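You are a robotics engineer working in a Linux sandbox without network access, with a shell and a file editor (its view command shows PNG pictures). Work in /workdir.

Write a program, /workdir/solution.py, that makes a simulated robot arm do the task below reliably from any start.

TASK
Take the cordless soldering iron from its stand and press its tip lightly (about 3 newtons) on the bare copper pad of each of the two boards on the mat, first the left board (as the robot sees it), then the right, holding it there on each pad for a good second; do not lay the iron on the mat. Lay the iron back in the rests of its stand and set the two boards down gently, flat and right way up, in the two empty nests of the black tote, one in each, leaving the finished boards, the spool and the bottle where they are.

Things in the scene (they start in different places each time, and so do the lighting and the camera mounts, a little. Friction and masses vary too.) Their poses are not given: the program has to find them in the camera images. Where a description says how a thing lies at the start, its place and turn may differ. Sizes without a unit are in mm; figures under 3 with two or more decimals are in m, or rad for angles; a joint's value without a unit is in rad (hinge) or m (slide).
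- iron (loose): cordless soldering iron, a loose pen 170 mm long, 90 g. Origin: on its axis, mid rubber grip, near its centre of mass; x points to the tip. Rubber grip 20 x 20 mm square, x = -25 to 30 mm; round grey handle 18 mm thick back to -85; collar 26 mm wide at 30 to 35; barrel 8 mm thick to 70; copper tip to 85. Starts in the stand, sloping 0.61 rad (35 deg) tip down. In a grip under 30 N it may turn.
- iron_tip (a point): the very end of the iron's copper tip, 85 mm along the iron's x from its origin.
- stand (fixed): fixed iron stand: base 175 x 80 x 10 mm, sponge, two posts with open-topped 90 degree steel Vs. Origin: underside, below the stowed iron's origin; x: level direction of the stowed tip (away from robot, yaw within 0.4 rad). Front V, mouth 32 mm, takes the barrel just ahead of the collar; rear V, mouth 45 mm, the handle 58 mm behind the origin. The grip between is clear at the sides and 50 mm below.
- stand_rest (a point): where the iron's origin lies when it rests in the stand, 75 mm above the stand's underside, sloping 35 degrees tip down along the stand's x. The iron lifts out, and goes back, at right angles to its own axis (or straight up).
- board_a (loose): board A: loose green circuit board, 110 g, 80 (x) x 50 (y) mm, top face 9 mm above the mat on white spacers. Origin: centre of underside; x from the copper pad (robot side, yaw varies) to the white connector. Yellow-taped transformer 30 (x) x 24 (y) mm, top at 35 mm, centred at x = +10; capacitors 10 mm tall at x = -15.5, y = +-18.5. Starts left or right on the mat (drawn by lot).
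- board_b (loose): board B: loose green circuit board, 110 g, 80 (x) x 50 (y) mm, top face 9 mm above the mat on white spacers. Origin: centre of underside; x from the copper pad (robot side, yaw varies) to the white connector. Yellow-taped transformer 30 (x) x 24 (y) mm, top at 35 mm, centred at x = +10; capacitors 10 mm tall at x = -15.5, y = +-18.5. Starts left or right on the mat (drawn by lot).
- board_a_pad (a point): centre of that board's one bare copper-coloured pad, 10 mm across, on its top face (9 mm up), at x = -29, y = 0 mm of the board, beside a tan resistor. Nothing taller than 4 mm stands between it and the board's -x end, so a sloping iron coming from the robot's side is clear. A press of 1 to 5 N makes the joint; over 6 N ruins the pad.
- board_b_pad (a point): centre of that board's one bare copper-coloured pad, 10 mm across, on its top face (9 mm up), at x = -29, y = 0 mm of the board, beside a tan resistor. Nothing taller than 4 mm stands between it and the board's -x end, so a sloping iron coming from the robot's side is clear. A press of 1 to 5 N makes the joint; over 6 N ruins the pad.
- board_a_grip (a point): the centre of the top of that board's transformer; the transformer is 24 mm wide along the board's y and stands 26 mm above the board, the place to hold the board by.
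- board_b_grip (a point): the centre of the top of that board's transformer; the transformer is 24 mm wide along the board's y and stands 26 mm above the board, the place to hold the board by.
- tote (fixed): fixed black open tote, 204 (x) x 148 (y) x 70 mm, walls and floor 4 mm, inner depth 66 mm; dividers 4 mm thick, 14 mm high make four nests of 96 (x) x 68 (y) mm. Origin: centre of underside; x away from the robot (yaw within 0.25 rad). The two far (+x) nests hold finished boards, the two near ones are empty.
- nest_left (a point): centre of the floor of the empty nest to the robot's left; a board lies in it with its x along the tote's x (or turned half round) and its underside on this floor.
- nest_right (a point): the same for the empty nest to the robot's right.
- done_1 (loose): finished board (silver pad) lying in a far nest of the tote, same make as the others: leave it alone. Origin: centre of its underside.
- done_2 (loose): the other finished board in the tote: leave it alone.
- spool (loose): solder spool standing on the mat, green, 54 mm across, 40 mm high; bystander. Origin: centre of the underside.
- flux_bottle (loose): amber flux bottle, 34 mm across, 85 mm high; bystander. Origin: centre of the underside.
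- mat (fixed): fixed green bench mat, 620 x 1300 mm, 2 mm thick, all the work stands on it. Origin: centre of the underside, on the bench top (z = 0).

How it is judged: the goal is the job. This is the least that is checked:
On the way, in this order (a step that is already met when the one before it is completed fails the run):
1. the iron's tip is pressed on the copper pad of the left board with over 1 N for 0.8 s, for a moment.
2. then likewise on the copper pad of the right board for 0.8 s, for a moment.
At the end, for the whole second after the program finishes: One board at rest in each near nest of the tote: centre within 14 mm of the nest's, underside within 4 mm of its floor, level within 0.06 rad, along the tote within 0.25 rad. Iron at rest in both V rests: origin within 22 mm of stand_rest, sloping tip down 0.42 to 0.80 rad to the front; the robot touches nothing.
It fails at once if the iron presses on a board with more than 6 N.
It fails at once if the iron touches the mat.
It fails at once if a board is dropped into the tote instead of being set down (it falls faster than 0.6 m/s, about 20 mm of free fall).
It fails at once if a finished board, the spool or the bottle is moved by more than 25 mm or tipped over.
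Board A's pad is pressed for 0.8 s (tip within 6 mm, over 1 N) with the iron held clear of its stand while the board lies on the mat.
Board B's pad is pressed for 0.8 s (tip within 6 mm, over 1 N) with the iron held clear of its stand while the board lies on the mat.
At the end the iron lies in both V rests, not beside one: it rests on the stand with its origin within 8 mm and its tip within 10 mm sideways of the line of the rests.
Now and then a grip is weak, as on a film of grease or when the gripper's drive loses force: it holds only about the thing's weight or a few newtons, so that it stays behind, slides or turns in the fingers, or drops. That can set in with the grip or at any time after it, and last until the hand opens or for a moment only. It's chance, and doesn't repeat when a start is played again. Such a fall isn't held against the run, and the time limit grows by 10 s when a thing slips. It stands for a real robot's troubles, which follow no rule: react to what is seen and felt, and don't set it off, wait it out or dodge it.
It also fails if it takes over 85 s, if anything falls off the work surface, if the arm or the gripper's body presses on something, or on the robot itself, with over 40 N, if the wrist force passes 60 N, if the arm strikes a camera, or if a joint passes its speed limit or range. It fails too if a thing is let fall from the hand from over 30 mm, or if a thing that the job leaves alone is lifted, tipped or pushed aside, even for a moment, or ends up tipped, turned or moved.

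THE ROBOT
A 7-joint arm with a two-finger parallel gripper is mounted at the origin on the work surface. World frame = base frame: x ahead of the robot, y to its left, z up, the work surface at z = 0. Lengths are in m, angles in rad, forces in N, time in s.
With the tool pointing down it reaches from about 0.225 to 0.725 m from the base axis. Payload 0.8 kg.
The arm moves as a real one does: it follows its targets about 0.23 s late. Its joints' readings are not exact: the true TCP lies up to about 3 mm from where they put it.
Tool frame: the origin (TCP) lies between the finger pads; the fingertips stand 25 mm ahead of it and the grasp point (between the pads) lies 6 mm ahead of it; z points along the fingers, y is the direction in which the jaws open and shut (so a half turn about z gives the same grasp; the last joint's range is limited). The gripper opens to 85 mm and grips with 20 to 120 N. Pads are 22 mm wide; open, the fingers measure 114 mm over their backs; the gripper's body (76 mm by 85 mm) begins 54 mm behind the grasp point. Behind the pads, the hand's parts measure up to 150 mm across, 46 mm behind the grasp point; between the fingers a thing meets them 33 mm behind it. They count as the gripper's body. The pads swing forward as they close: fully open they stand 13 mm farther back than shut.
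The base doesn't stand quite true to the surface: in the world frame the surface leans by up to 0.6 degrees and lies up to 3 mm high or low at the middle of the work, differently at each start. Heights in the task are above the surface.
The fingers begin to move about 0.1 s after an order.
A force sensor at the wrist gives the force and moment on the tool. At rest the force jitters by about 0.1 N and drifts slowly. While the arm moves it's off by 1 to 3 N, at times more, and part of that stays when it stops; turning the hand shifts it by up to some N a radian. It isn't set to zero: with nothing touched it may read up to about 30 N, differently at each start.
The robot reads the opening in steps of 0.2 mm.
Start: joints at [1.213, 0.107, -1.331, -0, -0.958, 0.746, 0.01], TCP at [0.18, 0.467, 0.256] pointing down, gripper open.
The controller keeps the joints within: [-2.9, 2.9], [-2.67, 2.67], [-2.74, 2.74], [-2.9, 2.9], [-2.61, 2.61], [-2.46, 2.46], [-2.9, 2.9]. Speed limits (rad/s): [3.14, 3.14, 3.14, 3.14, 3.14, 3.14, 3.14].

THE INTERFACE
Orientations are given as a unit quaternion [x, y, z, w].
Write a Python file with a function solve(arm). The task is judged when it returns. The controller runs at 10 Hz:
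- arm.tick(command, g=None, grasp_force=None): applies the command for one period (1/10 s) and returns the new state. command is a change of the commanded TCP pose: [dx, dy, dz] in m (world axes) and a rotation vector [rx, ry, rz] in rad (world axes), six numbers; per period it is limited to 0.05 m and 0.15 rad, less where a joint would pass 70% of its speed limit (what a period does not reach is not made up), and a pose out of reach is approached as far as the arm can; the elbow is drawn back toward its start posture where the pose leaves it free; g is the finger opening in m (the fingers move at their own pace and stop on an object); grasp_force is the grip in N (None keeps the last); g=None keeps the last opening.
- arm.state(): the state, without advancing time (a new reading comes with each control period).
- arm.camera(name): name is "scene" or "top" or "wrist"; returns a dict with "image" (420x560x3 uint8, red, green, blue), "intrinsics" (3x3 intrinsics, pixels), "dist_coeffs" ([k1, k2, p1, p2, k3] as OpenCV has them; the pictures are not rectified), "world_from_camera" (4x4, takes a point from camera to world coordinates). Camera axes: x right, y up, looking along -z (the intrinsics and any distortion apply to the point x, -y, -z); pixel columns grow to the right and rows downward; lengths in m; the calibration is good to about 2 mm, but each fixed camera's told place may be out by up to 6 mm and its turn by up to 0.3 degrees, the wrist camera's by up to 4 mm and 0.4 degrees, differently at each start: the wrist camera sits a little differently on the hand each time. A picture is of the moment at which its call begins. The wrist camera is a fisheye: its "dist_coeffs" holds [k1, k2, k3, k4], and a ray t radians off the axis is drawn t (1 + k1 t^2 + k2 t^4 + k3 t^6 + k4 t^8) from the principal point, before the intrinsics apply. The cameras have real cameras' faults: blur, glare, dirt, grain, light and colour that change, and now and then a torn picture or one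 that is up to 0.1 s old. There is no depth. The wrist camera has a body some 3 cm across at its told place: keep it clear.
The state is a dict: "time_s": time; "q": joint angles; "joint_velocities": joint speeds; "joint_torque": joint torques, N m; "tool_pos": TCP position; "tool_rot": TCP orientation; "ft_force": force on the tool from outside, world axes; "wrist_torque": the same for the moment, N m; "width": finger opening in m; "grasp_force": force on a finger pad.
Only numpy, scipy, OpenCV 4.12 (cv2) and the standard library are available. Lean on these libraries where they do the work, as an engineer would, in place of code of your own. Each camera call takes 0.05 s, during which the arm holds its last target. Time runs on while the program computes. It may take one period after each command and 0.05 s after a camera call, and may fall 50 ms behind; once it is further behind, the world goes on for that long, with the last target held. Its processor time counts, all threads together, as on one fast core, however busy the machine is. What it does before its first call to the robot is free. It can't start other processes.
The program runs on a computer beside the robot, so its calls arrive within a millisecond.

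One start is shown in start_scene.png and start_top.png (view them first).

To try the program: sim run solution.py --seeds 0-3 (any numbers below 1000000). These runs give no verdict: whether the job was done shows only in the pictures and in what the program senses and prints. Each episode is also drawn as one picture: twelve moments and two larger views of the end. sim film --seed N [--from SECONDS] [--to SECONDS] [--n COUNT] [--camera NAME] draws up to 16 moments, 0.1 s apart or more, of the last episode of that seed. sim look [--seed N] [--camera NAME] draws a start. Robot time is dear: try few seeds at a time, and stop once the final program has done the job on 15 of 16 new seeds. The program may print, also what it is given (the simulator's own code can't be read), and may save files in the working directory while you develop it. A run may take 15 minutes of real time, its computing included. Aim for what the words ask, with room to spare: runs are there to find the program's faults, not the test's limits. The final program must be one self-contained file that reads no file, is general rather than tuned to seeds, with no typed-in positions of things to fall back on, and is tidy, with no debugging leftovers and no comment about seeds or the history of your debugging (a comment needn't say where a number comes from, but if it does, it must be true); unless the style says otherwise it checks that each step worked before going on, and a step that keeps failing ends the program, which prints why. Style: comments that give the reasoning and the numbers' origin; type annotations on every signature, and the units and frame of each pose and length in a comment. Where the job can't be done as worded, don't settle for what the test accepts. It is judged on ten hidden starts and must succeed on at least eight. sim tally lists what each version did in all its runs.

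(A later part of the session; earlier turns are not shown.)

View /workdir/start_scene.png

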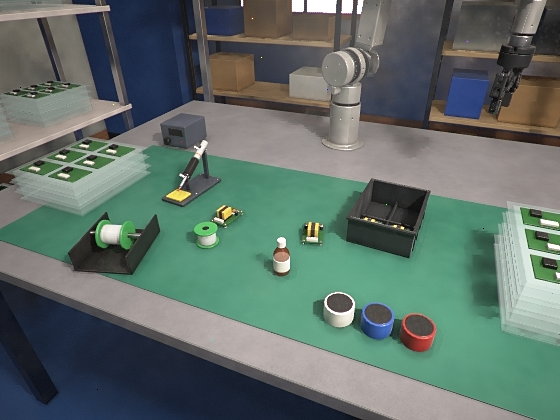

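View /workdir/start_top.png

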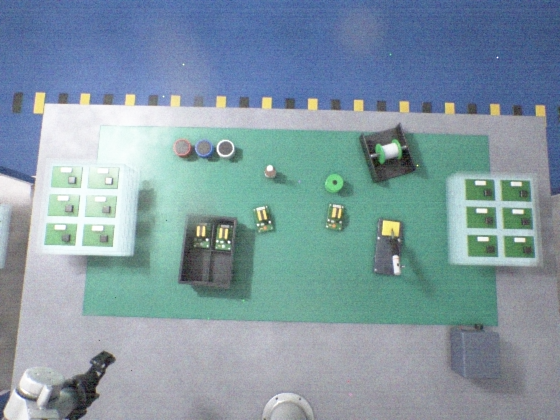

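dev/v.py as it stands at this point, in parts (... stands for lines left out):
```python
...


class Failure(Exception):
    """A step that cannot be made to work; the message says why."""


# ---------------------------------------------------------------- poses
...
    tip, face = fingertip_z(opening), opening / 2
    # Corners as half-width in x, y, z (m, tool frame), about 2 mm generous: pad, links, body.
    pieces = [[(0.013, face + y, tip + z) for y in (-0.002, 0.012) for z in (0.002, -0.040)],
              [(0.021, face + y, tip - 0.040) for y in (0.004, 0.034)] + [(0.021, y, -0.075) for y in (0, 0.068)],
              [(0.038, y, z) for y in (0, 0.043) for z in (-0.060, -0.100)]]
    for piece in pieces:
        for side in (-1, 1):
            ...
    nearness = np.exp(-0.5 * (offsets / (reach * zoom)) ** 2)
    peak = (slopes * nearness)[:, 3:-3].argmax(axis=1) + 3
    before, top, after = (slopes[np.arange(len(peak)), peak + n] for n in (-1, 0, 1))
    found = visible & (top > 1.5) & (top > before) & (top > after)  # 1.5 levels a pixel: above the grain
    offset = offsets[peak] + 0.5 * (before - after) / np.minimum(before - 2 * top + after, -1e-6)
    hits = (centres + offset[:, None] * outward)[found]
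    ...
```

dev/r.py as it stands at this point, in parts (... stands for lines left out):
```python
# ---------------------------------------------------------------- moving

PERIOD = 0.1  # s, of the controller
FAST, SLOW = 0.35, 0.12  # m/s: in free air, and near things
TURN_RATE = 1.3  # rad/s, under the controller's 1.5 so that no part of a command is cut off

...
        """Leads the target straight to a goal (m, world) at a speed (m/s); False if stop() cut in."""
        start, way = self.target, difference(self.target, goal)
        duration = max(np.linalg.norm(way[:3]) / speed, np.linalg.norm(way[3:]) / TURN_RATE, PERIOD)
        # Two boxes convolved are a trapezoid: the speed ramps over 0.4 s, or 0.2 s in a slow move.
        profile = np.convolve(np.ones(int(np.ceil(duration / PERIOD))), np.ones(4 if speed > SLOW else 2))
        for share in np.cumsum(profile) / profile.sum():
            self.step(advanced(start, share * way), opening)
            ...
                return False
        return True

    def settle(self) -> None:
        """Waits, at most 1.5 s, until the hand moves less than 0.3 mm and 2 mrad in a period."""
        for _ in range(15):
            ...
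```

```bash
cd /workdir; python3 - <<'E'
s=open('dev/v.py').read()
s=s.replace('''              [(0.021, face + y, tip - 0.040) for y in (0.004, 0.034)] + [(0.021, y, -0.075) for y in (0, 0.068)],
              [(0.038, y, z) for y in (0, 0.043) for z in (-0.060, -0.100)]]''','''              [(0.020, face + y, tip - 0.044) for y in (0.004, 0.034)] + [(0.020, y, -0.075) for y in (0, 0.068)],
              [(0.038, y, z) for y in (0, 0.043) for z in (-0.078, -0.100)]]''')
s=s.replace("(top > 1.5)","(top > 1)").replace("# 1.5 levels a pixel: above the grain","# under 1 level a pixel is grain")
s=s.replace('''    """A step that cannot be made to work; the message says why."""
''','''    """The job cannot go on; the message says why."""


class Setback(Exception):
    """One try at a step went wrong, and another is worth making; the message says how."""
''')
hdr='''"""Solders the pad of each of two boards with a cordless iron, stows the iron and packs the boards.

The top camera finds everything roughly. The wrist camera then fits simple models to the edges in
close pictures, and the force sensor finds the last millimetres. Each step is checked by sight or
by feel; after a slip the thing is looked for again and gripped afresh.

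Poses are 4x4 matrices in m. "World" is the robot's base frame; the things' frames are the task's.
"""
'''
r=open('dev/r.py').read()
r=r.replace("FAST, SLOW = 0.35, 0.12","FAST, SLOW = 0.35, 0.15").replace("or 0.2 s in a slow move","or 0.3 s in a slow move").replace("4 if speed > SLOW else 2","4 if speed > SLOW else 3")
r=r.replace('''    def settle(self)''','''    def rise(self, z: float, stop: Callable[[], bool] | None = None) -> bool:
        """Goes straight up to height z (m, world) if lower; False if stop() cut in."""
        if self.target[2, 3] > z - 0.003:
            return True
        # The joints break loose one by one, and a brisk start swings the hand 4 mm sideways.
        for gain in (0.0005, 0.0015):
            self.step(shifted(self.target, gain * UP))
        return self.move(at_height(self.target, z), SLOW, stop=stop)

    def travel(self, goal: Array, z: float, opening: float | None = None,
               stop: Callable[[], bool] | None = None) -> bool:
        """Goes to stand over a goal (m, world), no lower than z (m, world); False if stop() cut in."""
        if not self.rise(z, stop):
            return False
        goal = at_height(goal, max(z, self.target[2, 3]))
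        yaws = yaw_of(self.target), yaw_of(goal)
        if abs(yaws[1] - yaws[0]) > 2.8:  # the short way round might cross the last joint's stop
            if not self.move(hand_down(self.target[:3, 3], sum(yaws) / 2), stop=stop):
                return False
        return self.move(goal, FAST, opening, stop)

    def descend(self, goal: Array) -> None:
        """Goes down to a goal (m, world) through what should be free air, and stands still there."""
        start, before = self.target, self.lift
        if not self.move(goal, SLOW, stop=lambda: self.lift - before > 10):  # moving errs by 3 N or so
            self.step(self.tool)
            self.move(start, SLOW)
            raise Setback("something was in the way going down")
        self.settle()

    def touch_down(self, depth: float, force: float = 1.5, speed: float = 0.006) -> bool:
        """Sinks at a speed (m/s) until pushed back with force (N); False if not within depth (m).

        The arm yields by about 1 mm for 4 N, so at 6 mm/s its lag adds only a few newtons.
        """
        zero = self.tare(2)
        touched = not self.move(shifted(self.target, -depth * UP), speed, stop=lambda: self.lift - zero > force)
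        self.step(at_height(self.target, self.tool[2, 3]))
        return touched

    def settle(self)''')
j='''

# ---------------------------------------------------------------- the job

TRIES = 4
# TCP heights (m, world). At HIGH the fingertips clear the stowed iron's handle (0.135). At CARRY a
# held board or tip, 46 or 55 mm under the TCP, clears the tote's rim (0.072).
HIGH, CARRY = 0.17, 0.145
IRON_GRIP, BOARD_GRIP = 80.0, 60.0  # N; the press twists the iron with 3 N x 70 mm
IRON_OPENING, BOARD_OPENING = 0.050, 0.044  # m: 15 mm and 7 mm free on each side
PRESS = 3.0  # N

# The iron's origin at the grasp point, the hand upright when the iron slopes as in its stand. The
# tip then lies almost straight under the wrist camera. m, tool frame.
IRON_IN_HAND = pose((0, 0, 0.006), roll=np.pi) @ pose(pitch=IRON_SLOPE)
# The jaws close along the board's length: the knuckles stand 32 mm outside the pads, and the tote's
# wall is 58 mm from the transformer's middle that way but only 34 mm across. With the TCP 11 mm over
# the transformer the pads cover 12 mm of it and stay above the connector. m, board frame.
BOARD_GRASPS = [hand_down(TRANSFORMER_TOP + 0.011 * UP, yaw) for yaw in (np.pi / 2, -np.pi / 2)]

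SEEN = 0.4  # share of an outline that must be found; a true fit gives about 0.7


def size_of(change: Array) -> tuple[float, float]:
    """Distance (m) and angle (rad) of a difference()."""
    return float(np.linalg.norm(change[:3])), float(np.linalg.norm(change[3:]))


def refine(thing: Thing, shots: list[Shot], reaches: Vector = (4, 2.5, 1.5)) -> float:
    """Fits one thing in place and returns the share of its outline that was found."""
    return fit([(thing, shots)], reaches)[0][0]


def best_fit(thing: Thing, shots: list[Shot], guesses: list[Array]) -> float:
    """As refine(), from the four most promising of many guesses at the pose (m, world)."""
    def promise(guess: Array) -> float:
        """Share of the outline that has an edge nearby at a pose (m, world)."""
        edges = [find_edges(shot, replace(thing, frame=guess), 2.5) for shot in shots]
        return sum(len(e.points) for e in edges) / (sum(e.sought for e in edges) + 20)

    trials = [replace(thing, frame=guess) for guess in sorted(guesses, key=promise)[-4:]]
    shares = [refine(trial, shots, (6, 4, 2.5, 1.5)) for trial in trials]
    thing.frame = trials[int(np.argmax(shares))].frame
    return max(shares)


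def insist(what: str, step: Callable[..., None], *arguments: Any) -> None:
    """Repeats a step until it works; too many setbacks end the job."""
    for _ in range(TRIES):
        try:
            return step(*arguments)
        except Setback as setback:
            print(f"{what}: {setback}")
    raise Failure(f"{what} went wrong {TRIES} times")


class Job:
    """What is known of the bench, and the steps of the work."""

    tote: Thing
    stand: Thing
    iron: Thing
    boards: list[Thing]  # left, right

    def __init__(self, arm: Any) -> None:
        self.robot = Robot(arm)
        self.held: Array | None = None  # pose of what is in the hand; m, tool frame
        self.held_opening = 0.0  # m, when it was gripped
        self.grip_trusted = True  # False once it has slipped, until it is gripped afresh
        self.iron_known = True  # whether the iron, when not in the hand, is where it was last seen

    def run(self) -> None:
        """The whole job."""
        insist("finding the things", self.find_things)
        self.survey()
        for board in self.boards:
            insist(f"soldering the {board.name}", self.solder, board)
        insist("stowing the iron", self.put_iron_away)
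        for board in reversed(self.boards):  # the right one is nearer to the stand
            insist(f"packing the {board.name}", self.pack, board)

    # ------------------------------------------------------------ looking

    def find_things(self) -> None:
        """Rough poses, good to about 10 mm, from the top camera while the arm is out of its view."""
        shot, found = self.robot.shoot("top"), []
        for name, parts, most_yaw in (("tote", TOTE, 0.2), ("stand", LOADED_STAND, 0.3),
                                      ("board", BOARD, 0.8), ("board", BOARD, 0.8)):
            score, thing = search_bench(shot, name, parts, np.arange(-most_yaw, most_yaw + 0.1, 0.2), found)
            if score < 0.45:  # true matches give 0.55 to 0.85
                raise Setback(f"the top camera shows no {name}")
            found.append(thing)
        self.tote, self.stand, *self.boards = found
        self.sort_boards()

    def sort_boards(self) -> None:
        """Puts the boards in order, and names them, by their world y."""
        self.boards.sort(key=lambda board: -board.frame[1, 3])
        self.boards[0].name, self.boards[1].name = "left board", "right board"

    def look(self) -> Shot:
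        """A wrist shot with the hand at rest, so that a late picture is as good as a fresh one."""
        self.robot.settle()
        return self.robot.shoot()

    def inspect(self, thing: Thing, yaw: float, z: float) -> Shot:
        """Measures a thing from above, the hand at a yaw (rad) and height z (m, world)."""
        # Where the TCP stands from the thing (m, tool frame); the others get round a glare spot.
        for offset in ((-0.035, 0, 0), (-0.09, 0.05, 0), (-0.02, -0.06, 0)):
            goal = hand_down((*thing.frame[:2, 3], z), yaw) @ pose(offset)
            self.robot.move(goal)
            shot = self.look()
            # The first reading holds up to 10 mm of sag that the arm makes up once it has moved.
            if size_of(difference(self.robot.target, self.robot.tool))[0] > 0.0008:
                self.robot.target = self.robot.tool
            trial = replace(thing)
            _, trial.frame = search(Plan.around(shot, thing, 0.03, 0.8), thing, np.linspace(-0.08, 0.08, 5))
            if refine(trial, [shot]) > SEEN:
                thing.frame = trial.frame
                return shot
        raise Failure(f"the wrist camera cannot make out the {thing.name}")

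    def survey(self) -> None:
        """Measures everything closely, and with it where the wrist camera truly sits.

        Neighbouring views give heights by parallax, and a quarter turn of the hand shows the
        camera's offset across it. Its offset along the fingers stays unknown, but it shifts the
        iron, the boards and the tote alike, so it cancels wherever one is set on another.
        """
        left, right = self.boards
        at_tote = self.inspect(self.tote, np.pi / 2, HIGH)
        at_left = self.inspect(left, np.pi / 2, 0.125)  # open fingers pass 25 mm over the bottle
        at_right = self.inspect(right, 0.0, 0.155)  # and from here they rise over the iron's handle
        at_stand = self.inspect(self.stand, yaw_of(self.stand.frame), HIGH)
        _, self.robot.mount = fit([(self.tote, [at_tote, at_left]), (left, [at_left, at_right]),
                                   (right, [at_left, at_right, at_stand]), (self.stand, [at_right, at_stand])],
                                  (5, 2.5, 1.5), mount_doubt=0.003)
        self.sort_boards()
        self.stand.parts = STAND
        self.iron = Thing("iron", IRON, self.stand.frame @ STOWED, behind=[self.stand, *self.boards])

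    # ------------------------------------------------------------ holding

    def close_on(self, thing: Thing, width: float, force: float) -> None:
        """Grips a thing of some width (m) with a force (N), and notes its pose in the hand."""
        opening = self.robot.opening
        self.robot.grip(0.0, force)
        felt, self.held_opening = self.robot.state["grasp_force"], self.robot.opening
        if abs(self.held_opening - width) > 0.004 or felt < force / 2:  # the pads give 1 to 2 mm
            self.release(opening)
            raise Setback(f"the fingers closed to {self.held_opening * 1000:.0f} mm with {felt:.0f} N")
        self.held = np.linalg.inv(self.robot.tool) @ thing.frame
        self.grip_trusted = True

    def release(self, opening: float) -> None:
        """Opens the fingers to an opening (m)."""
        self.robot.grip(opening, BOARD_GRIP)
        self.held = None

    def hand_empty(self) -> bool:
        """Whether the fingers have closed further than anything held would let them."""
        return self.robot.opening < self.held_opening - 0.005

    def check_not_dropped(self, thing: Thing) -> None:
        """If the thing has left the fingers, notes where that happened and calls the step off."""
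        thing.frame = self.robot.tool @ self.held
        if self.hand_empty():
            self.held = None
            self.robot.settle()
            raise Setback(f"the {thing.name} slipped out of the fingers")

    def carry(self, thing: Thing, goal: Array, z: float) -> None:
        """Takes a held thing to over a TCP goal (m, world) at height z (m, world)."""
        self.robot.travel(goal, z, stop=self.hand_empty)
        self.check_not_dropped(thing)

    def see_in_hand(self, thing: Thing, doubt: Vector) -> tuple[Shot, bool]:
        """Measures a held thing, with a doubt as in Thing; returns the shot and whether it has slipped."""
        shot = self.look()
        self.check_not_dropped(thing)
        tool, seen = self.robot.tool, replace(thing, doubt=doubt)
        share = refine(seen, [shot])
        shift, turn = size_of(difference(thing.frame, seen.frame))
        slipped = share < SEEN or shift > 0.003 or turn > 0.06  # a firm grip shows 1 mm and 0.02 rad
        if slipped:
            # Between flat pads it can only slide along them and turn about the jaws' axis.
            pivot = pose((0, 0, 0.012))
            guesses = [tool @ pivot @ pose((x, 0, z), pitch=angle) @ np.linalg.inv(pivot) @ self.held
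                       for x in (-0.01, 0, 0.01) for z in (0, 0.01) for angle in np.arange(-0.45, 1.4, 0.15)]
            seen.doubt = 3 * np.asarray(doubt)
            if best_fit(seen, [shot], guesses + [seen.frame]) > SEEN * 0.75:
                self.held = np.linalg.inv(tool) @ seen.frame
            self.grip_trusted = False
        thing.frame = tool @ self.held if slipped else seen.frame
        return shot, slipped

    # ------------------------------------------------------------ the iron

    def iron_is_stowed(self) -> bool:
        """Whether the iron, as last seen, lies in both Vs; it may lie a little back along them."""
        off = np.linalg.inv(self.stand.frame @ STOWED) @ self.iron.frame
        return bool(abs(off[0, 3]) < 0.012 and np.linalg.norm(off[1:3, 3]) < 0.005 and off[0, 0] > np.cos(0.08))

    def see_iron_in_stand(self) -> bool:
        """Looks, from over the stand, whether the iron lies in it."""
        rest = self.stand.frame @ STOWED
        shot = self.look()
        for back in (0.0, 0.008):  # m up the slope, where friction may hold it
            seen = replace(self.iron, frame=rest @ pose((-back, 0, 0)), doubt=(0.006, 0.002, 0.001, 0.1, 0.01, 0.02))
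            if refine(seen, [shot]) > SEEN:
                self.iron.frame = seen.frame
                return self.iron_is_stowed()
        return False

    def find_iron(self) -> None:
        """Finds an iron that has left the hand: in its stand, or wherever it fell."""
        robot, iron, rest = self.robot, self.iron, self.stand.frame @ STOWED
        last_seen = iron.frame
        above = hand_down(last_seen[:3, 3], float(np.clip(yaw_of(last_seen), -1, 1)))
        robot.travel(above @ pose((-0.04, 0, 0)), HIGH, 0.085)
        if size_of(difference(rest, last_seen))[0] < 0.12 and self.see_iron_in_stand():
            return
        first = self.look()
        # Lying on its collar and the end of its handle, its origin is 12 mm up.
        iron.frame = pose((*last_seen[:2, 3], self.stand.frame[2, 3] + 0.012))
        _, iron.frame = search(Plan.around(first, iron, 0.17, 0.6), iron, np.arange(-np.pi, np.pi, 0.1))
        robot.travel(hand_down(iron.frame[:3, 3], yaw_of(above)) @ pose((-0.06, -0.06, 0)), HIGH)
        shots = [first, self.look()]
        # It may lean on something: try it higher along the first line of sight, and sloping.
        sight = first.camera[:3, 3] - iron.frame[:3, 3]
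        guesses = [shifted(iron.frame, sight * rise / sight[2]) @ pose(pitch=slope)
                   for rise in (0, 0.01, 0.02, 0.035, 0.05) for slope in np.arange(-0.6, 0.9, 0.2)
                   if 0.085 * abs(np.sin(slope)) < rise + 0.012]
        seen = replace(iron, doubt=(0.01, 0.01, 0.01, 0.3, 0.2, 0.2))
        if best_fit(seen, shots, guesses + [rest]) < SEEN:
            raise Setback("the iron is not to be seen where it fell")
        iron.frame = seen.frame

    def take_iron(self) -> None:
        """Grips the iron where it lies and lifts it a little, to see that it comes along."""
        robot, iron = self.robot, self.iron
        if not self.iron_known:
            self.find_iron()
        self.iron_known = False
        # The pads roll the square grip level, whatever way it lies.
        iron.frame = pose(iron.frame[:3, 3], yaw_of(iron.frame), -np.arcsin(iron.frame[2, 0]))
        grasp = iron.frame @ np.linalg.inv(IRON_IN_HAND)
        # For a fallen iron, stop short so that the pads' corners stay 3 mm off what it lies on.
        ground = self.stand.frame[2, 3] + (0.010 if self.stand.clearance(grasp[:3, 3]) < 0.03 else 0.0)
        lowest = apply(grasp, [(x, 0, fingertip_z(0.02)) for x in (-0.011, 0.011)])[:, 2].min()
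        grasp = shifted(grasp, max(0.0, ground + 0.003 - lowest) * UP)
        if size_of(difference(robot.target, grasp))[0] > 0.02:
            robot.travel(grasp, HIGH, IRON_OPENING)
        robot.descend(grasp)
        self.close_on(iron, 0.020, IRON_GRIP)
        self.held[1, 3] = 0.0  # the jaws centre it
        robot.rise(grasp[2, 3] + 0.012)  # still within the Vs' mouths
        self.check_iron()

    def check_iron(self) -> Shot:
        """Calls the step off unless the iron sits in the hand as it was gripped."""
        shot, slipped = self.see_in_hand(self.iron, IRON_PLAY)
        if slipped:
            raise Setback("the iron moved in the fingers")
        return shot

    def pressing_pose(self, board: Thing) -> Array:
        """TCP pose (m, world) with the tip on the pad, from the board's clear end and off its neighbours."""
        neighbours = [t for t in (self.tote, self.stand, *self.boards) if t is not board]

        def candidate(swing: float) -> Array:
            """The pose (m, world) with the iron swung by an angle (rad) off the board's axis."""
            on_pad = pose(apply(board.frame, PAD), yaw_of(board.frame) + swing, IRON_SLOPE)
            return on_pad @ pose(-TIP) @ np.linalg.inv(self.held)

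        def merit(swing: float) -> float:
            """Room (m) round fingers and handle, up to an ample 50 mm, less a little for swinging."""
            places = apply(candidate(swing) @ self.held, [(0, 0, 0), (-0.04, 0, 0)])
            return min(0.05, *(t.clearance(places).min() for t in neighbours)) - 0.01 * abs(swing)

        return candidate(max(np.linspace(-0.6, 0.6, 13), key=merit))

    def press(self) -> float:
        """Lowers the tip from 3 mm over the pad, holds 3 N for 1.3 s, and returns the mean force (N).

        Arm, grip and board give about 4 N per mm. With the arm's lag, 0.04 mm per newton and period
        is a gain that settles in half a second without ringing.
        """
        robot = self.robot
        zero, floor = robot.tare(), robot.target[2, 3] - 0.008
        touching, steady = False, []
        for _ in range(80):
            force = robot.lift - zero
            steady = steady + [force] if abs(force - PRESS) < 1 else []
            if len(steady) > 13:
                return float(np.mean(steady))
            z = robot.target[2, 3]
            if z < floor or self.hand_empty():
                break
            if touching:
                z += 0.00004 * (force - PRESS) + (0.0002 if force > 4.5 else 0.0)
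            elif force > 0.6:  # 6 times the jitter; the target is 0.6 mm ahead, so take some back
                touching, z = True, robot.tool[2, 3] - 0.0004
            else:
                z -= 0.00025
            if force > 1.5:  # surely on the pad: sinking 2.5 mm more means that the grip gives way
                floor = max(floor, robot.tool[2, 3] - 0.0025)
            robot.step(at_height(robot.target, z))
        self.grip_trusted = False
        raise Setback("the force on the tip would not hold")

    def solder(self, board: Thing) -> None:
        """Presses the tip on a board's pad, first gripping the iron afresh if need be."""
        robot = self.robot
        if self.held is not None and not self.grip_trusted:
            self.lay_iron_down()
            self.iron_known = self.see_iron_in_stand()
        if self.held is None:
            self.take_iron()
        self.carry(self.iron, self.pressing_pose(board), CARRY)
        shot = self.check_iron()
        if not self.see_board(board, shot):
            raise Setback(f"the {board.name} is not where it was")
        goal = self.pressing_pose(board)
        robot.descend(shifted(goal, 0.010 * UP))
        # Tip and pad are measured in one picture, so the camera's own errors cancel.
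        aim = self.tip_to_pad(board, self.check_iron())
        robot.descend(shifted(goal, (*aim, 0.003)))
        force = self.press()
        shot, tool = robot.shoot(), robot.tool
        robot.rise(CARRY)
        self.iron.frame = tool @ self.held
        seen = replace(self.iron, doubt=IRON_PLAY)
        refine(seen, [shot])
        self.iron.frame = seen.frame
        miss = np.linalg.norm(self.tip_to_pad(board, shot))
        if miss > 0.004:  # the pad's radius is 5 mm
            raise Setback(f"the tip stood {miss * 1000:.1f} mm off the pad's centre")
        print(f"{board.name}: held {force:.1f} N, {miss * 1000:.1f} mm from the pad's centre")

    def tip_to_pad(self, board: Thing, shot: Shot) -> Array:
        """Level way (m, world) from the tip, as last measured, to the pad as a shot shows it."""
        self.see_board(board, shot)
        return (apply(board.frame, PAD) - apply(self.iron.frame, TIP))[:2]

    def stowing_pose(self) -> Array:
        """TCP pose (m, world) that puts the held iron in the Vs, its collar just short of the front one."""
        rest = self.stand.frame @ STOWED @ pose((-0.0015 if self.grip_trusted else -0.004, 0, 0))
        # The hand makes up at most 0.4 rad of a turn in the fingers, to stay in reach and off the
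        # stand; the Vs turn the iron the rest of the way.
        turned = np.arctan2(self.held[2, 0], self.held[0, 0]) - IRON_SLOPE
        tool = pose(rest[:3, 3], yaw_of(rest), float(np.clip(-turned, -0.4, 0.4)), np.pi)
        return tool @ pose(-self.held[:3, 3] * (1, 0, 1))

    def lay_iron_down(self) -> None:
        """Lowers the iron into the Vs until they carry it, and lets go."""
        robot = self.robot
        if np.linalg.norm(difference(robot.target, self.stowing_pose())[:2]) > 0.015:
            self.carry(self.iron, self.stowing_pose(), CARRY + 0.01)
        self.see_in_hand(self.iron, IRON_PLAY)
        goal = self.stowing_pose()
        if self.grip_trusted:
            robot.descend(shifted(goal, 0.004 * UP))
            robot.touch_down(0.010)
        else:
            # The lightest grip lets it turn; the rear V, 58 mm back, meets a tip-up iron early.
            slope_error = abs(np.arcsin(-(goal @ self.held)[2, 0]) - IRON_SLOPE)
            gap = 0.008 + 0.058 * slope_error
            robot.descend(shifted(goal, gap * UP))
            robot.step(force=20.0)
            robot.touch_down(gap + 0.006, 2 + 8 * (slope_error > 0.1), 0.012)
        self.check_not_dropped(self.iron)
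        self.release(IRON_OPENING)

    def put_iron_away(self) -> None:
        """Leaves the iron in its stand, and sees from above that it lies there."""
        if self.held is None:
            self.find_iron()
            if self.iron_is_stowed():
                return
            self.iron_known = True
            self.take_iron()
        self.lay_iron_down()
        self.robot.rise(HIGH)
        if not self.see_iron_in_stand():
            raise Setback("the iron does not lie in both rests")
        print("iron: back in its rests")

    # ------------------------------------------------------------ the boards

    def see_board(self, board: Thing, shot: Shot) -> bool:
        """Measures a board that is believed to lie where it lay, give or take a nudge."""
        seen = replace(board, doubt=(0.005, 0.005, 0.0002, 0.002, 0.002, 0.1))
        if refine(seen, [shot]) < SEEN * 1.25:
            _, seen.frame = search(Plan.around(shot, board, 0.04, 0.8), board, np.linspace(-0.5, 0.5, 11))
            if refine(seen, [shot]) < SEEN:
                return False
        board.frame = seen.frame
        return True

    def find_board(self, board: Thing) -> None:
        """Finds a board that fell from the hand, on the mat or in the tote, level or leaning."""
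        robot, last_seen = self.robot, board.frame
        others = [b.frame[:3, 3] for b in self.boards if b is not board]
        others += [apply(self.tote.frame, nest * (-1, 1, 1)) for nest in NESTS]  # the finished ones

        def free(places: Array) -> Array:
            """Whether places (m, world) are off the other boards."""
            return np.all([np.linalg.norm((places - other)[:, :2], axis=1) > 0.035 for other in others], axis=0)

        robot.travel(hand_down(last_seen[:3, 3], yaw_of(robot.target)) @ pose((-0.05, 0, 0)), CARRY, 0.085)
        first = self.look()
        seen = replace(board, frame=pose((*last_seen[:2, 3], self.tote.frame[2, 3] + 0.004)),
                       doubt=(0.01, 0.01, 0.01, 0.2, 0.2, 0.2), behind=[self.tote])
        _, seen.frame = search(Plan.around(first, seen, 0.13, 0.7), seen, np.arange(-np.pi, np.pi, 0.15), free)
        robot.travel(hand_down(seen.frame[:3, 3], yaw_of(robot.target)) @ pose((-0.05, 0.05, 0)), CARRY)
        sight = first.camera[:3, 3] - seen.frame[:3, 3]
        middle = pose((0, 0, 0.02))  # tilting about it leaves the picture much where it was
        guesses = [shifted(seen.frame, sight * rise / sight[2]) @ middle @ pose(pitch=pitch, roll=roll) @ np.linalg.inv(middle)
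                   for rise in (-0.002, 0.01, 0.022) for pitch in (-0.25, 0, 0.25) for roll in (-0.35, 0, 0.35)]
        if best_fit(seen, [first, self.look()], guesses) < SEEN:
            raise Setback(f"the {board.name} is not to be seen right way up")
        board.frame = seen.frame

    def nest_of(self, board: Thing) -> int | None:
        """Which near nest the board, as last seen, lies flat in, if any."""
        local = np.linalg.inv(self.tote.frame) @ board.frame
        # Resting on a 14 mm divider it would lean by 0.17 rad or more, its middle 7 mm up.
        if local[2, 2] > np.cos(0.08) and abs(local[0, 0]) > np.cos(0.2):
            for index, nest in enumerate(NESTS):
                if np.linalg.norm(local[:2, 3] - nest[:2]) < 0.012 and abs(local[2, 3] - nest[2]) < 0.005:
                    return index
        return None

    def grasp_for(self, board: Thing) -> Array:
        """The TCP pose (m, world) for gripping a board that turns the hand least from left of ahead."""
        return min((board.frame @ grasp for grasp in BOARD_GRASPS), key=lambda g: abs(yaw_of(g) - 0.7))

    def take_board(self, board: Thing) -> None:
        """Grips a board by its transformer and lifts it a little, to see that it comes along."""
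        grasp = self.grasp_for(board)
        self.robot.descend(grasp)
        self.close_on(board, 0.030, BOARD_GRIP)
        lay = board.frame
        self.robot.rise(grasp[2, 3] + 0.010)
        if self.see_in_hand(board, BOARD_PLAY)[1]:
            self.robot.touch_down(0.012, speed=0.01)
            self.release(BOARD_OPENING)
            board.frame = lay
            raise Setback(f"the {board.name} slid in the fingers")

    def set_board_down(self, board: Thing, nest: Array) -> None:
        """Carries the held board to a nest's pose (m, world) and lets go once it stands on something."""
        robot = self.robot
        self.carry(board, nest @ np.linalg.inv(self.held), CARRY)
        board.behind = [self.tote]
        self.see_in_hand(board, BOARD_PLAY)
        goal = nest @ np.linalg.inv(self.held)
        if not self.grip_trusted:
            self.carry(board, goal, CARRY)
        gap = 0.004 if self.grip_trusted else 0.008
        robot.descend(shifted(goal, gap * UP))
        self.check_not_dropped(board)
        # A weak grip may slide instead of pushing back, but 6 mm on the board is on the floor anyway.
        robot.touch_down(gap + 0.006)
        self.release(BOARD_OPENING)
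        board.frame = nest

    def pack(self, board: Thing) -> None:
        """Moves a board to a free nest, and sees from above that it lies flat in it."""
        robot = self.robot
        if self.held is None:
            robot.travel(self.grasp_for(board), CARRY, BOARD_OPENING)
            fell = board.frame[2, 3] > self.tote.frame[2, 3] + 0.008  # last seen in the air
            if fell or self.nest_of(board) is not None or not self.see_board(board, self.look()):
                self.find_board(board)
                if self.nest_of(board) is not None:
                    print(f"{board.name}: lies in a nest after all")
                    return
                robot.travel(self.grasp_for(board), CARRY, BOARD_OPENING)
            self.take_board(board)
        # The left nest first: then the second board need not pass over the first.
        taken = [self.nest_of(other) for other in self.boards if other is not board]
        self.set_board_down(board, self.tote.frame @ pose(NESTS[1 if 0 in taken else 0]))
        robot.rise(CARRY)
        seen = replace(board, doubt=(0.005, 0.005, 0.003, 0.05, 0.05, 0.1))
        if refine(seen, [self.look()]) < SEEN or self.nest_of(seen) is None:
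            raise Setback(f"the {board.name} does not lie flat in its nest")
        board.frame = seen.frame
        print(f"{board.name}: in its nest")


def solve(arm: Any) -> None:
    """Does the job, or prints why it could not."""
    cv2.setNumThreads(1)  # all threads' time counts, so more of them only add overhead
    try:
        Job(arm).run()
    except Failure as failure:
        print(f"Stopped: {failure}.")
    else:
        print("Done.")
'''
j=j.replace('''SEEN = 0.4 ''','''# Doubts, as in Thing, of a held thing: the pads leave it free only in their own plane.
IRON_PLAY = (0.004, 0.001, 0.004, 0.01, 0.06, 0.01)
BOARD_PLAY = (0.001, 0.004, 0.004, 0.06, 0.01, 0.01)

SEEN = 0.4 ''')
open('solution.py','w').write(hdr+s+r+j)
E
cat > dev/go.sh <<'E'
#!/bin/bash
# usage: go.sh seeds verbose [extra]
cd /workdir; (cat solution.py $3 dev/rec.py; echo _VERB=${2:-0}) > dev/t.py; sim run dev/t.py --seeds $1 | grep -v -e printed: -e drawn | sed 's/(forces smoothed.*limit)//'
E
chmod +x dev/go.sh; time dev/go.sh 2-4 1
```

```text
seed 2: ran (84.08 s, 1.33 s of it while the program computed)
  peaks : {'wrist_N': 4.84, 'joint_speed': 0.34}
    [0.0] key 631196
    [3.0]    fit tote [1] 0.83 [493.5, 205.5, 3.2, -197.3, 0.0, -0.2] d [0.4, -1.7, 1.2, -0.1, 0.1, 12.7] 
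    [4.9]    fit left board [2] 0.61 [590.0, 46.9, 0.7, -187.0, -0.1, -0.4] d [-0.0, -0.1, -1.3, -0.4, -0.0, 13.0] 
    [7.2]    fit right board [3] 0.72 [626.6, -88.1, 1.6, 88.2, 0.0, 0.0] d [0.4, -0.7, -0.4, 0.0, 0.0, -11.8] 
    [8.9]    fit stand [4] 0.75 [547.2, -253.8, -3.1, -136.5, 0.0, 0.0] d [-2.1, -0.0, -5.1, 0.0, 0.0, 3.5] 
    [8.9]    fit tote [1, 2] 0.59 [490.8, 207.8, 3.2, -198.3, 0.1, -1.9] d [-2.8, 2.4, -0.0, -1.7, 0.4, -1.0] [-2.8, 2.4, 1.3]
    [8.9]    fit left board [2, 3] 0.66 [587.0, 49.3, 0.4, -182.8, -0.1, -0.9] d [-3.0, 2.4, -0.3, -0.4, 0.1, 4.2] [-2.8, 2.4, 1.3]
    [8.9]    fit right board [2, 3, 4] 0.60 [628.8, -85.2, 0.0, 81.5, 0.1, -0.0] d [2.1, 2.9, -1.6, -0.0, 0.0, -6.7] [-2.8, 2.4, 1.3]
    [8.9]    fit stand [3, 4] 0.66 [550.5, -251.4, -2.2, -137.8, -1.1, -0.2] d [3.2, 2.4, 0.9, -0.3, -1.1, -1.3] [-2.8, 2.4, 1.3]
    [12.9]    fit iron [5] 0.76 [549.9, -251.3, 83.9, -138.7, 588.3, 0.7] d [-0.2, -0.1, -0.6, -2.6, -21.2, -0.3] 
    [15.8]    fit iron [6] 0.59 [490.8, 66.7, 138.7, -181.6, 606.0, 0.9] d [0.8, -0.1, -0.5, 0.1, -3.6, 1.3] 
    [15.8]    fit left board [6] 0.63 [586.6, 49.8, 0.4, -180.2, -0.1, -0.9] d [-0.4, 0.5, -0.0, -0.0, 0.0, 2.6] 
    [17.5]    fit iron [7] 0.39 [490.4, 67.2, 67.5, -179.6, 611.6, 0.4] d [0.6, -0.1, -0.6, 0.7, 2.0, 0.6] 
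    [17.5]    fit iron [7] 0.60 [488.5, 67.3, 59.6, -165.9, 620.9, 11.8] d [-1.2, -0.0, -8.5, 11.5, 9.6, 7.6] 
    [17.5]    fit iron [7] 0.56 [487.3, 67.7, 54.7, -172.8, 510.3, 7.7] d [-1.6, 0.2, -3.3, 15.6, 48.8, 4.0] 
    [17.5]    fit iron [7] 0.38 [486.2, 67.7, 48.8, -179.0, 147.3, 4.2] d [-1.1, -0.1, -8.6, 1.6, -12.7, 0.7] 
    [17.5]    fit iron [7] 0.42 [487.8, 67.6, 51.7, -180.7, 320.6, 2.1] d [-0.3, 0.0, -6.0, 3.8, 10.6, -1.0] 
    [17.5] soldering the left board: the iron moved in the fingers
    [21.3]    fit iron [8] 0.62 [547.4, -251.0, 140.5, -122.4, 593.8, 13.3] d [0.2, 0.1, 0.2, -0.8, -16.3, 1.0] 
    [24.8]    fit iron [9] 0.67 [550.2, -251.3, 73.0, -132.9, 608.4, 45.9] d [-0.2, 0.1, 0.2, 37.4, -5.6, -21.2] 
    [27.4]    fit iron [10] 0.77 [549.8, -251.5, 83.4, -132.9, 595.5, 0.2] d [-0.3, -0.1, -1.3, -1.0, -12.9, 0.2] 
    [30.3]    fit iron [11] 0.71 [489.5, 67.2, 138.3, -180.2, 611.0, 0.8] d [0.0, -0.0, -0.8, 0.6, 1.2, 0.2] 
    [30.3]    fit left board [11] 0.67 [586.6, 49.9, 0.4, -182.1, -0.1, -1.0] d [0.0, 0.2, 0.0, -0.1, 0.0, -1.9] 
    [31.9]    fit iron [12] 0.48 [489.8, 67.8, 67.4, -181.4, 608.6, 0.6] d [-0.0, 0.0, -0.8, 0.3, -1.0, 0.6] 
    [31.9]    fit left board [12] 0.62 [586.9, 50.1, 0.4, -181.7, -0.1, -1.0] d [0.3, 0.2, -0.0, -0.1, 0.0, 0.4] 
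    [37.5]    fit iron [13] 0.48 [489.7, 67.9, 56.8, -181.1, 611.5, 0.9] d [-0.0, -0.0, -0.9, 1.0, 1.7, 0.7] 
    [37.5]    fit left board [13] 0.68 [587.0, 50.2, 0.4, -181.7, -0.1, -1.1] d [0.1, 0.0, -0.0, -0.1, 0.0, -0.0] 
    [37.5] left board: held 3.1 N, 0.3 mm from the pad's centre
    [39.1]    fit iron [14] 0.78 [530.3, -93.1, 137.7, 83.2, 610.3, 1.4] d [-0.1, 0.0, -1.1, 0.9, 0.0, 0.9] 
    [39.1]    fit right board [14] 0.62 [629.0, -85.0, 0.0, 91.4, 0.1, -0.0] d [0.2, 0.2, -0.0, -0.0, 0.0, 9.9] 
    [40.7]    fit iron [15] 0.74 [530.9, -94.0, 66.7, 91.9, 611.5, 0.5] d [-0.1, 0.0, -1.1, 0.3, 1.9, 0.4] 
    [40.7]    fit right board [15] 0.69 [629.0, -84.6, 0.0, 88.9, 0.1, -0.2] d [0.1, 0.4, -0.0, -0.1, -0.0, -2.4] 
    [46.5]    fit iron [16] 0.71 [530.8, -93.7, 55.9, 91.7, 613.8, 0.3] d [-0.1, 0.0, -1.0, 0.1, 4.1, 0.5] 
    [46.5]    fit right board [16] 0.64 [629.1, -84.5, 0.0, 90.0, 0.1, -0.2] d [0.1, 0.1, -0.0, -0.0, 0.0, 1.1] 
    [46.5] right board: held 3.1 N, 0.3 mm from the pad's centre
    [48.6]    fit iron [17] 0.84 [549.2, -251.3, 147.6, -138.4, 600.7, 0.2] d [-0.1, -0.1, -1.1, -0.7, -9.4, -0.2] 
    [53.9]    fit iron [18] 0.61 [550.8, -251.4, 72.5, -136.5, 609.0, 37.5] d [0.5, -0.1, -0.4, 30.7, -4.1, -20.2] 
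    [53.9] iron: back in its rests
    [56.3]    fit right board [19] 0.80 [629.5, -85.0, 0.0, 83.6, 0.1, -0.2] d [0.4, -0.4, -0.0, -0.0, 0.0, -6.4] 
    [59.9]    fit right board [20] 0.66 [629.2, -85.4, 9.1, 79.0, 1.2, -15.7] d [0.5, -0.5, -0.3, -15.8, -2.4, -4.5] 
    [63.3]    fit right board [21] 0.65 [449.4, 252.7, 97.8, -199.5, 0.6, 4.8] d [0.7, 0.1, -0.6, 7.0, -1.3, -0.9] 
    [68.8]    fit right board [22] 0.68 [450.4, 252.9, 6.0, -196.0, -3.7, 6.4] d [1.6, -0.1, -1.1, 7.5, -5.4, 2.3] 
    [68.8] right board: in its nest
    [70.7]    fit left board [23] 0.75 [587.1, 49.3, 0.4, -183.1, -0.1, -1.1] d [0.1, -0.8, -0.0, 0.0, 0.0, -1.4] 
    [74.1]    fit left board [24] 0.55 [586.7, 48.2, 10.0, -185.3, 1.2, -27.9] d [0.3, -0.8, 0.1, -25.5, 4.4, -1.8] 
    [76.9]    fit left board [25] 0.64 [435.4, 182.6, 98.3, -199.4, 0.2, 8.4] d [0.7, 0.4, -0.2, 10.3, -2.1, -0.8] 
    [82.6]    fit left board [26] 0.77 [436.6, 183.1, 6.2, -199.9, -4.1, 11.4] d [1.9, 0.7, -1.0, 12.2, -6.8, -1.6] 
    [82.6] left board: in its nest
    [82.6] Done.
seed 3: ran (72.13 s, 0.97 s of it while the program computed)
  peaks : {'wrist_N': 4.89, 'joint_speed': 0.36}
    [0.0] key 7776484
    [3.2]    fit tote [1] 0.32 [560.3, 202.1, 1.8, 106.3, 0.0, -0.1] d [0.9, 0.5, -0.2, -0.1, 0.0, 6.3] 
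    [4.7]    fit tote [2] 0.67 [561.0, 204.5, 2.8, 53.5, -1.8, 1.1] d [1.5, 3.1, 0.8, 1.2, -1.7, -46.5] 
    [6.3]    fit left board [3] 0.61 [586.9, 52.5, 2.2, 405.1, -0.2, -0.0] d [-0.2, -0.5, 0.2, 0.1, -0.2, 15.1] 
    [8.7]    fit right board [4] 0.75 [518.3, -71.7, 2.4, -236.3, 0.1, 0.2] d [0.4, 0.1, 0.4, 0.2, 0.0, -26.3] 
    [10.6]    fit stand [5] 0.76 [551.1, -281.1, -2.5, 325.0, 0.4, 0.4] d [-0.6, 0.1, -4.5, 0.3, 0.5, 25.0] 
    [10.6]    fit tote [2, 3] 0.72 [558.8, 205.1, 2.8, 50.8, -2.1, 1.8] d [-2.1, 0.6, -0.1, 0.7, -0.3, -2.7] [-1.9, 0.3, 0.9]
    [10.6]    fit left board [3, 4] 0.57 [584.8, 52.7, 1.3, 401.5, -0.3, 0.0] d [-2.1, 0.2, -0.9, 0.1, -0.1, -3.6] [-1.9, 0.3, 0.9]
    [10.6]    fit right board [3, 4, 5] 0.62 [518.3, -69.5, 0.6, -235.9, 0.3, 0.3] d [0.1, 2.1, -1.8, 0.2, 0.2, 0.4] [-1.9, 0.3, 0.9]
    [10.6]    fit stand [4, 5] 0.58 [551.7, -279.1, -1.1, 323.3, 1.2, 1.1] d [0.6, 2.1, 1.4, 0.4, 1.0, -1.7] [-1.9, 0.3, 0.9]
    [14.8]    fit iron [6] 0.55 [551.8, -279.5, 85.4, 323.3, 606.6, -0.6] d [0.2, -0.2, -0.2, 1.1, -4.7, -0.3] 
    [17.8]    fit iron [7] 0.69 [490.9, 20.1, 138.7, 301.1, 596.9, -0.1] d [-0.7, -0.4, 0.1, 3.8, -13.1, 0.0] 
    [17.8]    fit left board [7] 0.58 [585.1, 52.7, 1.3, 403.1, -0.3, 0.1] d [0.2, 0.0, 0.0, 0.0, 0.0, 1.6] 
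    [19.4]    fit iron [8] 0.70 [491.4, 20.2, 69.1, 303.2, 605.6, -0.4] d [-0.7, -0.4, -0.0, 0.9, -3.8, 0.3] 
    [19.4]    fit left board [8] 0.53 [585.4, 52.5, 1.3, 404.3, -0.4, 0.1] d [0.3, -0.2, -0.0, 0.0, -0.0, 1.2] 
    [26.6]    fit iron [9] 0.60 [492.0, 20.0, 54.4, 302.9, 614.9, -0.5] d [-0.8, -0.4, -0.3, -1.7, 5.1, 0.3] 
    [26.6]    fit left board [9] 0.50 [585.6, 52.5, 1.3, 402.4, -0.4, 0.1] d [0.2, -0.0, 0.0, 0.0, 0.0, -1.9] 
    [26.6] left board: held 3.0 N, 0.8 mm from the pad's centre
    [28.1]    fit iron [10] 0.72 [421.7, -46.3, 138.7, -235.1, 597.6, 0.6] d [-0.8, 0.0, -0.0, -2.8, -12.2, 0.5] 
    [28.1]    fit right board [10] 0.63 [518.4, -69.5, 0.6, -241.6, 0.3, 0.3] d [0.1, 0.1, -0.0, -0.0, 0.0, -5.6] 
    [29.7]    fit iron [11] 0.72 [422.0, -46.0, 68.1, -241.7, 594.3, -0.1] d [-0.9, 0.0, -0.3, -3.7, -14.8, 0.1] 
    [29.7]    fit right board [11] 0.58 [518.7, -69.7, 0.6, -241.7, 0.3, 0.3] d [0.3, -0.3, -0.0, -0.0, -0.0, -0.1] 
    [36.9]    fit iron [12] 0.69 [422.2, -45.9, 53.5, -240.8, 601.6, 0.3] d [-0.8, 0.0, -0.1, -1.6, -7.8, 0.6] 
    [36.9]    fit right board [12] 0.58 [518.7, -69.8, 0.6, -239.3, 0.3, 0.3] d [0.0, -0.1, -0.0, 0.0, 0.0, 2.4] 
    [36.9] right board: held 2.9 N, 0.5 mm from the pad's centre
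    [39.3]    fit iron [13] 0.67 [550.3, -279.9, 149.9, 322.9, 564.7, -0.6] d [-0.4, -0.4, 1.1, 13.8, -43.5, -0.7] 
    [43.4]    fit iron [14] 0.73 [551.9, -279.2, 73.7, 323.7, 611.2, 24.3] d [0.0, -0.0, -0.1, 17.8, 6.0, -13.5] 
    [43.4] iron: back in its rests
    [45.4]    fit right board [15] 0.82 [518.2, -68.9, 0.6, -241.6, 0.3, 0.3] d [-0.5, 0.9, -0.0, -0.0, 0.0, -2.4] 
    [48.8]    fit right board [16] 0.61 [518.5, -68.5, 8.9, -241.9, 2.6, 11.7] d [1.1, 0.3, -1.1, 11.4, -2.4, -0.3] 
    [52.0]    fit right board [17] 0.62 [508.1, 238.6, 97.1, 50.5, -1.6, 7.6] d [1.0, 0.2, -1.4, 5.4, 0.5, 0.1] 
    [57.4]    fit right board [18] 0.72 [508.7, 238.3, 5.1, 60.4, -1.6, -2.2] d [1.6, -0.2, -1.6, -4.0, 0.2, 9.6] 
    [57.4] right board: in its nest
    [59.3]    fit left board [19] 0.68 [584.9, 52.6, 1.3, 406.2, -0.4, 0.1] d [-0.6, 0.2, -0.0, 0.0, -0.0, 3.8] 
    [62.6]    fit left board [20] 0.51 [585.0, 53.1, 10.2, 405.4, 2.1, -6.8] d [0.7, 0.4, -0.6, -7.3, -2.1, -0.9] 
    [65.2]    fit left board [21] 0.65 [511.6, 166.2, 97.4, 48.9, -1.6, -2.0] d [0.8, -0.1, -1.1, -3.7, 0.1, -1.5] 
    [70.6]    fit left board [22] 0.77 [512.1, 166.8, 5.8, 50.8, -5.6, 3.9] d [1.4, 0.2, -0.8, 2.3, -3.3, 0.0] 
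    [70.6] left board: in its nest
    [70.6] Done.
seed 4: ran (78.02 s, 1.32 s of it while the program computed)
  peaks : {'wrist_N': 4.15, 'joint_speed': 0.48}
    [0.0] key 19198263
    [3.1]    fit tote [1] 0.81 [596.0, 213.6, 3.3, -194.3, 0.3, -1.0] d [-1.2, 0.8, 1.3, -0.9, 0.5, 5.7] 
    [5.1]    fit left board [2] 0.60 [532.1, 29.8, 2.8, -212.9, -0.0, -0.3] d [-0.1, 0.1, 0.8, -0.3, 0.0, -2.9] 
    [7.4]    fit right board [3] 0.78 [662.5, -11.2, 2.9, 151.9, -0.2, 0.0] d [0.8, 0.4, 0.9, 0.1, -0.2, 1.9] 
    [9.2]    fit stand [4] 0.71 [578.8, -224.5, -0.7, 13.2, -0.0, 0.5] d [0.1, 1.4, -2.7, 0.5, -0.0, -26.8] 
    [9.2]    fit tote [1, 2] 0.56 [593.4, 211.8, 3.2, -195.5, 0.6, -2.4] d [-2.6, -1.7, -0.1, -1.3, 0.6, -1.1] [-2.5, -1.6, -0.6]
    [9.2]    fit left board [2, 3] 0.66 [529.6, 28.2, 3.3, -213.4, 0.0, -0.6] d [-2.5, -1.6, 0.5, -0.2, 0.1, -0.4] [-2.5, -1.6, -0.6]
    [9.2]    fit right board [2, 3, 4] 0.62 [660.6, -8.6, 1.7, 158.2, -0.2, -0.1] d [-1.9, 2.6, -1.3, -0.1, -0.0, 6.3] [-2.5, -1.6, -0.6]
    [9.2]    fit stand [3, 4] 0.54 [577.7, -222.0, 0.5, 11.9, -0.6, 0.8] d [-1.1, 2.4, 1.2, 0.3, -0.6, -1.4] [-2.5, -1.6, -0.6]
    [13.3]    fit iron [5] 0.80 [577.4, -221.8, 86.3, 17.2, 597.4, 2.7] d [0.0, 0.1, -0.9, 1.8, -13.1, 1.7] 
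    [16.2]    fit iron [6] 0.70 [433.1, 49.1, 138.2, -212.8, 608.2, 0.4] d [0.0, 0.3, -0.4, 0.2, -2.1, 0.7] 
    [16.2]    fit left board [6] 0.81 [529.1, 30.4, 3.3, -216.8, 0.0, -0.5] d [-0.5, 2.3, -0.0, 0.0, -0.0, -3.4] 
    [17.8]    fit iron [7] 0.69 [432.9, 51.8, 70.0, -215.1, 598.8, 1.3] d [-0.1, 0.3, -1.0, -1.3, -10.5, 1.1] 
    [17.8]    fit left board [7] 0.75 [529.4, 30.3, 3.2, -216.7, 0.0, -0.6] d [0.3, -0.2, -0.0, -0.0, 0.0, 0.1] 
    [24.4]    fit iron [8] 0.83 [432.4, 51.6, 57.0, -214.1, 598.9, 1.9] d [-0.1, 0.3, -1.2, -0.8, -10.7, 1.6] 
    [24.4]    fit left board [8] 0.71 [529.3, 30.4, 3.2, -217.8, 0.1, -0.5] d [-0.0, 0.1, -0.0, 0.1, 0.0, -1.1] 
    [24.4] left board: held 3.0 N, 0.0 mm from the pad's centre
    [26.1]    fit iron [9] 0.75 [576.4, -55.6, 137.7, 660.7, 601.9, 2.1] d [-0.4, 0.2, -1.1, 6.3, -5.8, 1.5] 
    [26.1]    fit right board [9] 0.66 [660.5, -8.9, 1.7, 160.0, -0.2, -0.0] d [-0.1, -0.3, 0.0, 0.0, 0.0, 1.7] 
    [27.8]    fit iron [10] 0.79 [577.1, -56.2, 68.6, 660.3, 603.7, 0.1] d [-0.2, 0.2, -0.9, 4.1, -3.8, 0.5] 
    [27.8]    fit right board [10] 0.63 [660.6, -8.7, 1.7, 157.5, -0.2, -0.0] d [0.1, 0.1, -0.0, 0.0, -0.0, -2.4] 
    [34.0]    fit iron [11] 0.87 [576.5, -56.3, 56.1, 660.9, 605.0, 1.0] d [-0.3, 0.1, -1.5, 3.8, -2.6, 0.8] 
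    [34.0]    fit right board [11] 0.63 [660.6, -8.8, 1.7, 155.5, -0.2, 0.0] d [0.0, -0.0, -0.0, 0.0, -0.0, -2.1] 
    [34.0] right board: held 2.9 N, 0.3 mm from the pad's centre
    [36.0]    fit iron [12] 0.85 [576.5, -221.9, 148.0, 16.7, 592.8, 2.0] d [0.0, 0.1, -0.8, 1.7, -17.4, 1.4] 
    [41.3]    fit iron [13] 0.45 [578.3, -222.3, 75.0, 14.1, 609.4, 25.0] d [0.6, -0.2, -0.5, 19.7, 0.3, -12.0] 
    [41.3] iron: back in its rests
    [43.7]    fit right board [14] 0.79 [661.3, -10.2, 1.7, 161.9, -0.2, -0.0] d [0.7, -1.5, 0.0, -0.0, 0.0, 6.4] 
    [47.3]    fit right board [15] 0.56 [660.9, -9.8, 11.2, 163.5, 1.8, -8.5] d [0.2, 0.4, 0.1, -8.8, -1.1, 1.8] 
    [50.4]    fit right board [16] 0.61 [551.6, 256.5, 98.0, -194.4, 0.3, -7.9] d [0.2, -0.2, -0.8, -5.7, 1.0, 1.4] 
    [55.9]    fit right board [17] 0.85 [551.5, 255.9, 5.4, -199.7, 5.3, -17.0] d [0.1, -1.0, -1.8, -13.4, 7.5, -4.2] 
    [55.9] right board: in its nest
    [57.8]    fit left board [18] 0.66 [529.8, 28.3, 3.2, -212.9, 0.1, -0.5] d [0.4, -2.1, -0.0, -0.0, -0.0, 4.9] 
    [61.0]    fit left board [19] 0.29 [528.9, 29.2, 10.9, -211.1, 2.1, -7.8] d [0.0, 1.2, -1.7, -6.2, 1.4, 1.1] 
    [61.0]    fit left board [19] 0.41 [522.5, 9.1, -3.2, -215.0, 1.7, -478.1] d [-3.2, -4.4, -9.3, -26.1, 5.2, -2.0] 
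    [61.0]    fit left board [19] 0.55 [529.0, 27.1, 3.7, -209.2, 3.2, -55.4] d [1.2, 4.1, 0.7, 94.3, -19.0, 3.1] 
    [61.0]    fit left board [19] 0.35 [529.4, 29.9, 4.0, -202.8, 9.5, 16.4] d [-0.5, -3.2, 1.0, -127.7, 34.7, 10.0] 
    [61.0]    fit left board [19] 0.62 [528.9, 27.7, 3.2, -210.2, 6.5, -39.0] d [0.0, -0.4, 0.6, -35.8, 12.3, 2.3] 
    [63.5] packing the left board: the left board slid in the fingers
    [65.3]    fit left board [20] 0.61 [529.4, 28.1, 3.2, -202.9, 0.0, -0.6] d [-0.4, -0.2, 0.0, -0.1, -0.0, 10.0] 
    [68.6]    fit left board [21] 0.57 [528.6, 27.1, 12.4, -205.5, 1.2, -47.2] d [0.0, -0.9, -0.3, -45.4, 8.9, -2.5] 
    [71.2]    fit left board [22] 0.69 [537.8, 185.9, 97.3, -195.6, 0.8, -8.9] d [0.4, -0.0, -1.3, -6.4, 1.4, 0.5] 
    [76.5]    fit left board [23] 0.84 [538.3, 186.0, 6.2, -200.6, 3.3, -9.9] d [1.0, -0.2, -1.1, -6.9, 4.1, -5.1] 
    [76.5] left board: in its nest
    [76.5] Done.
3 run

real	2m20.556s
user	0m0.034s
sys	0m0.041s
```

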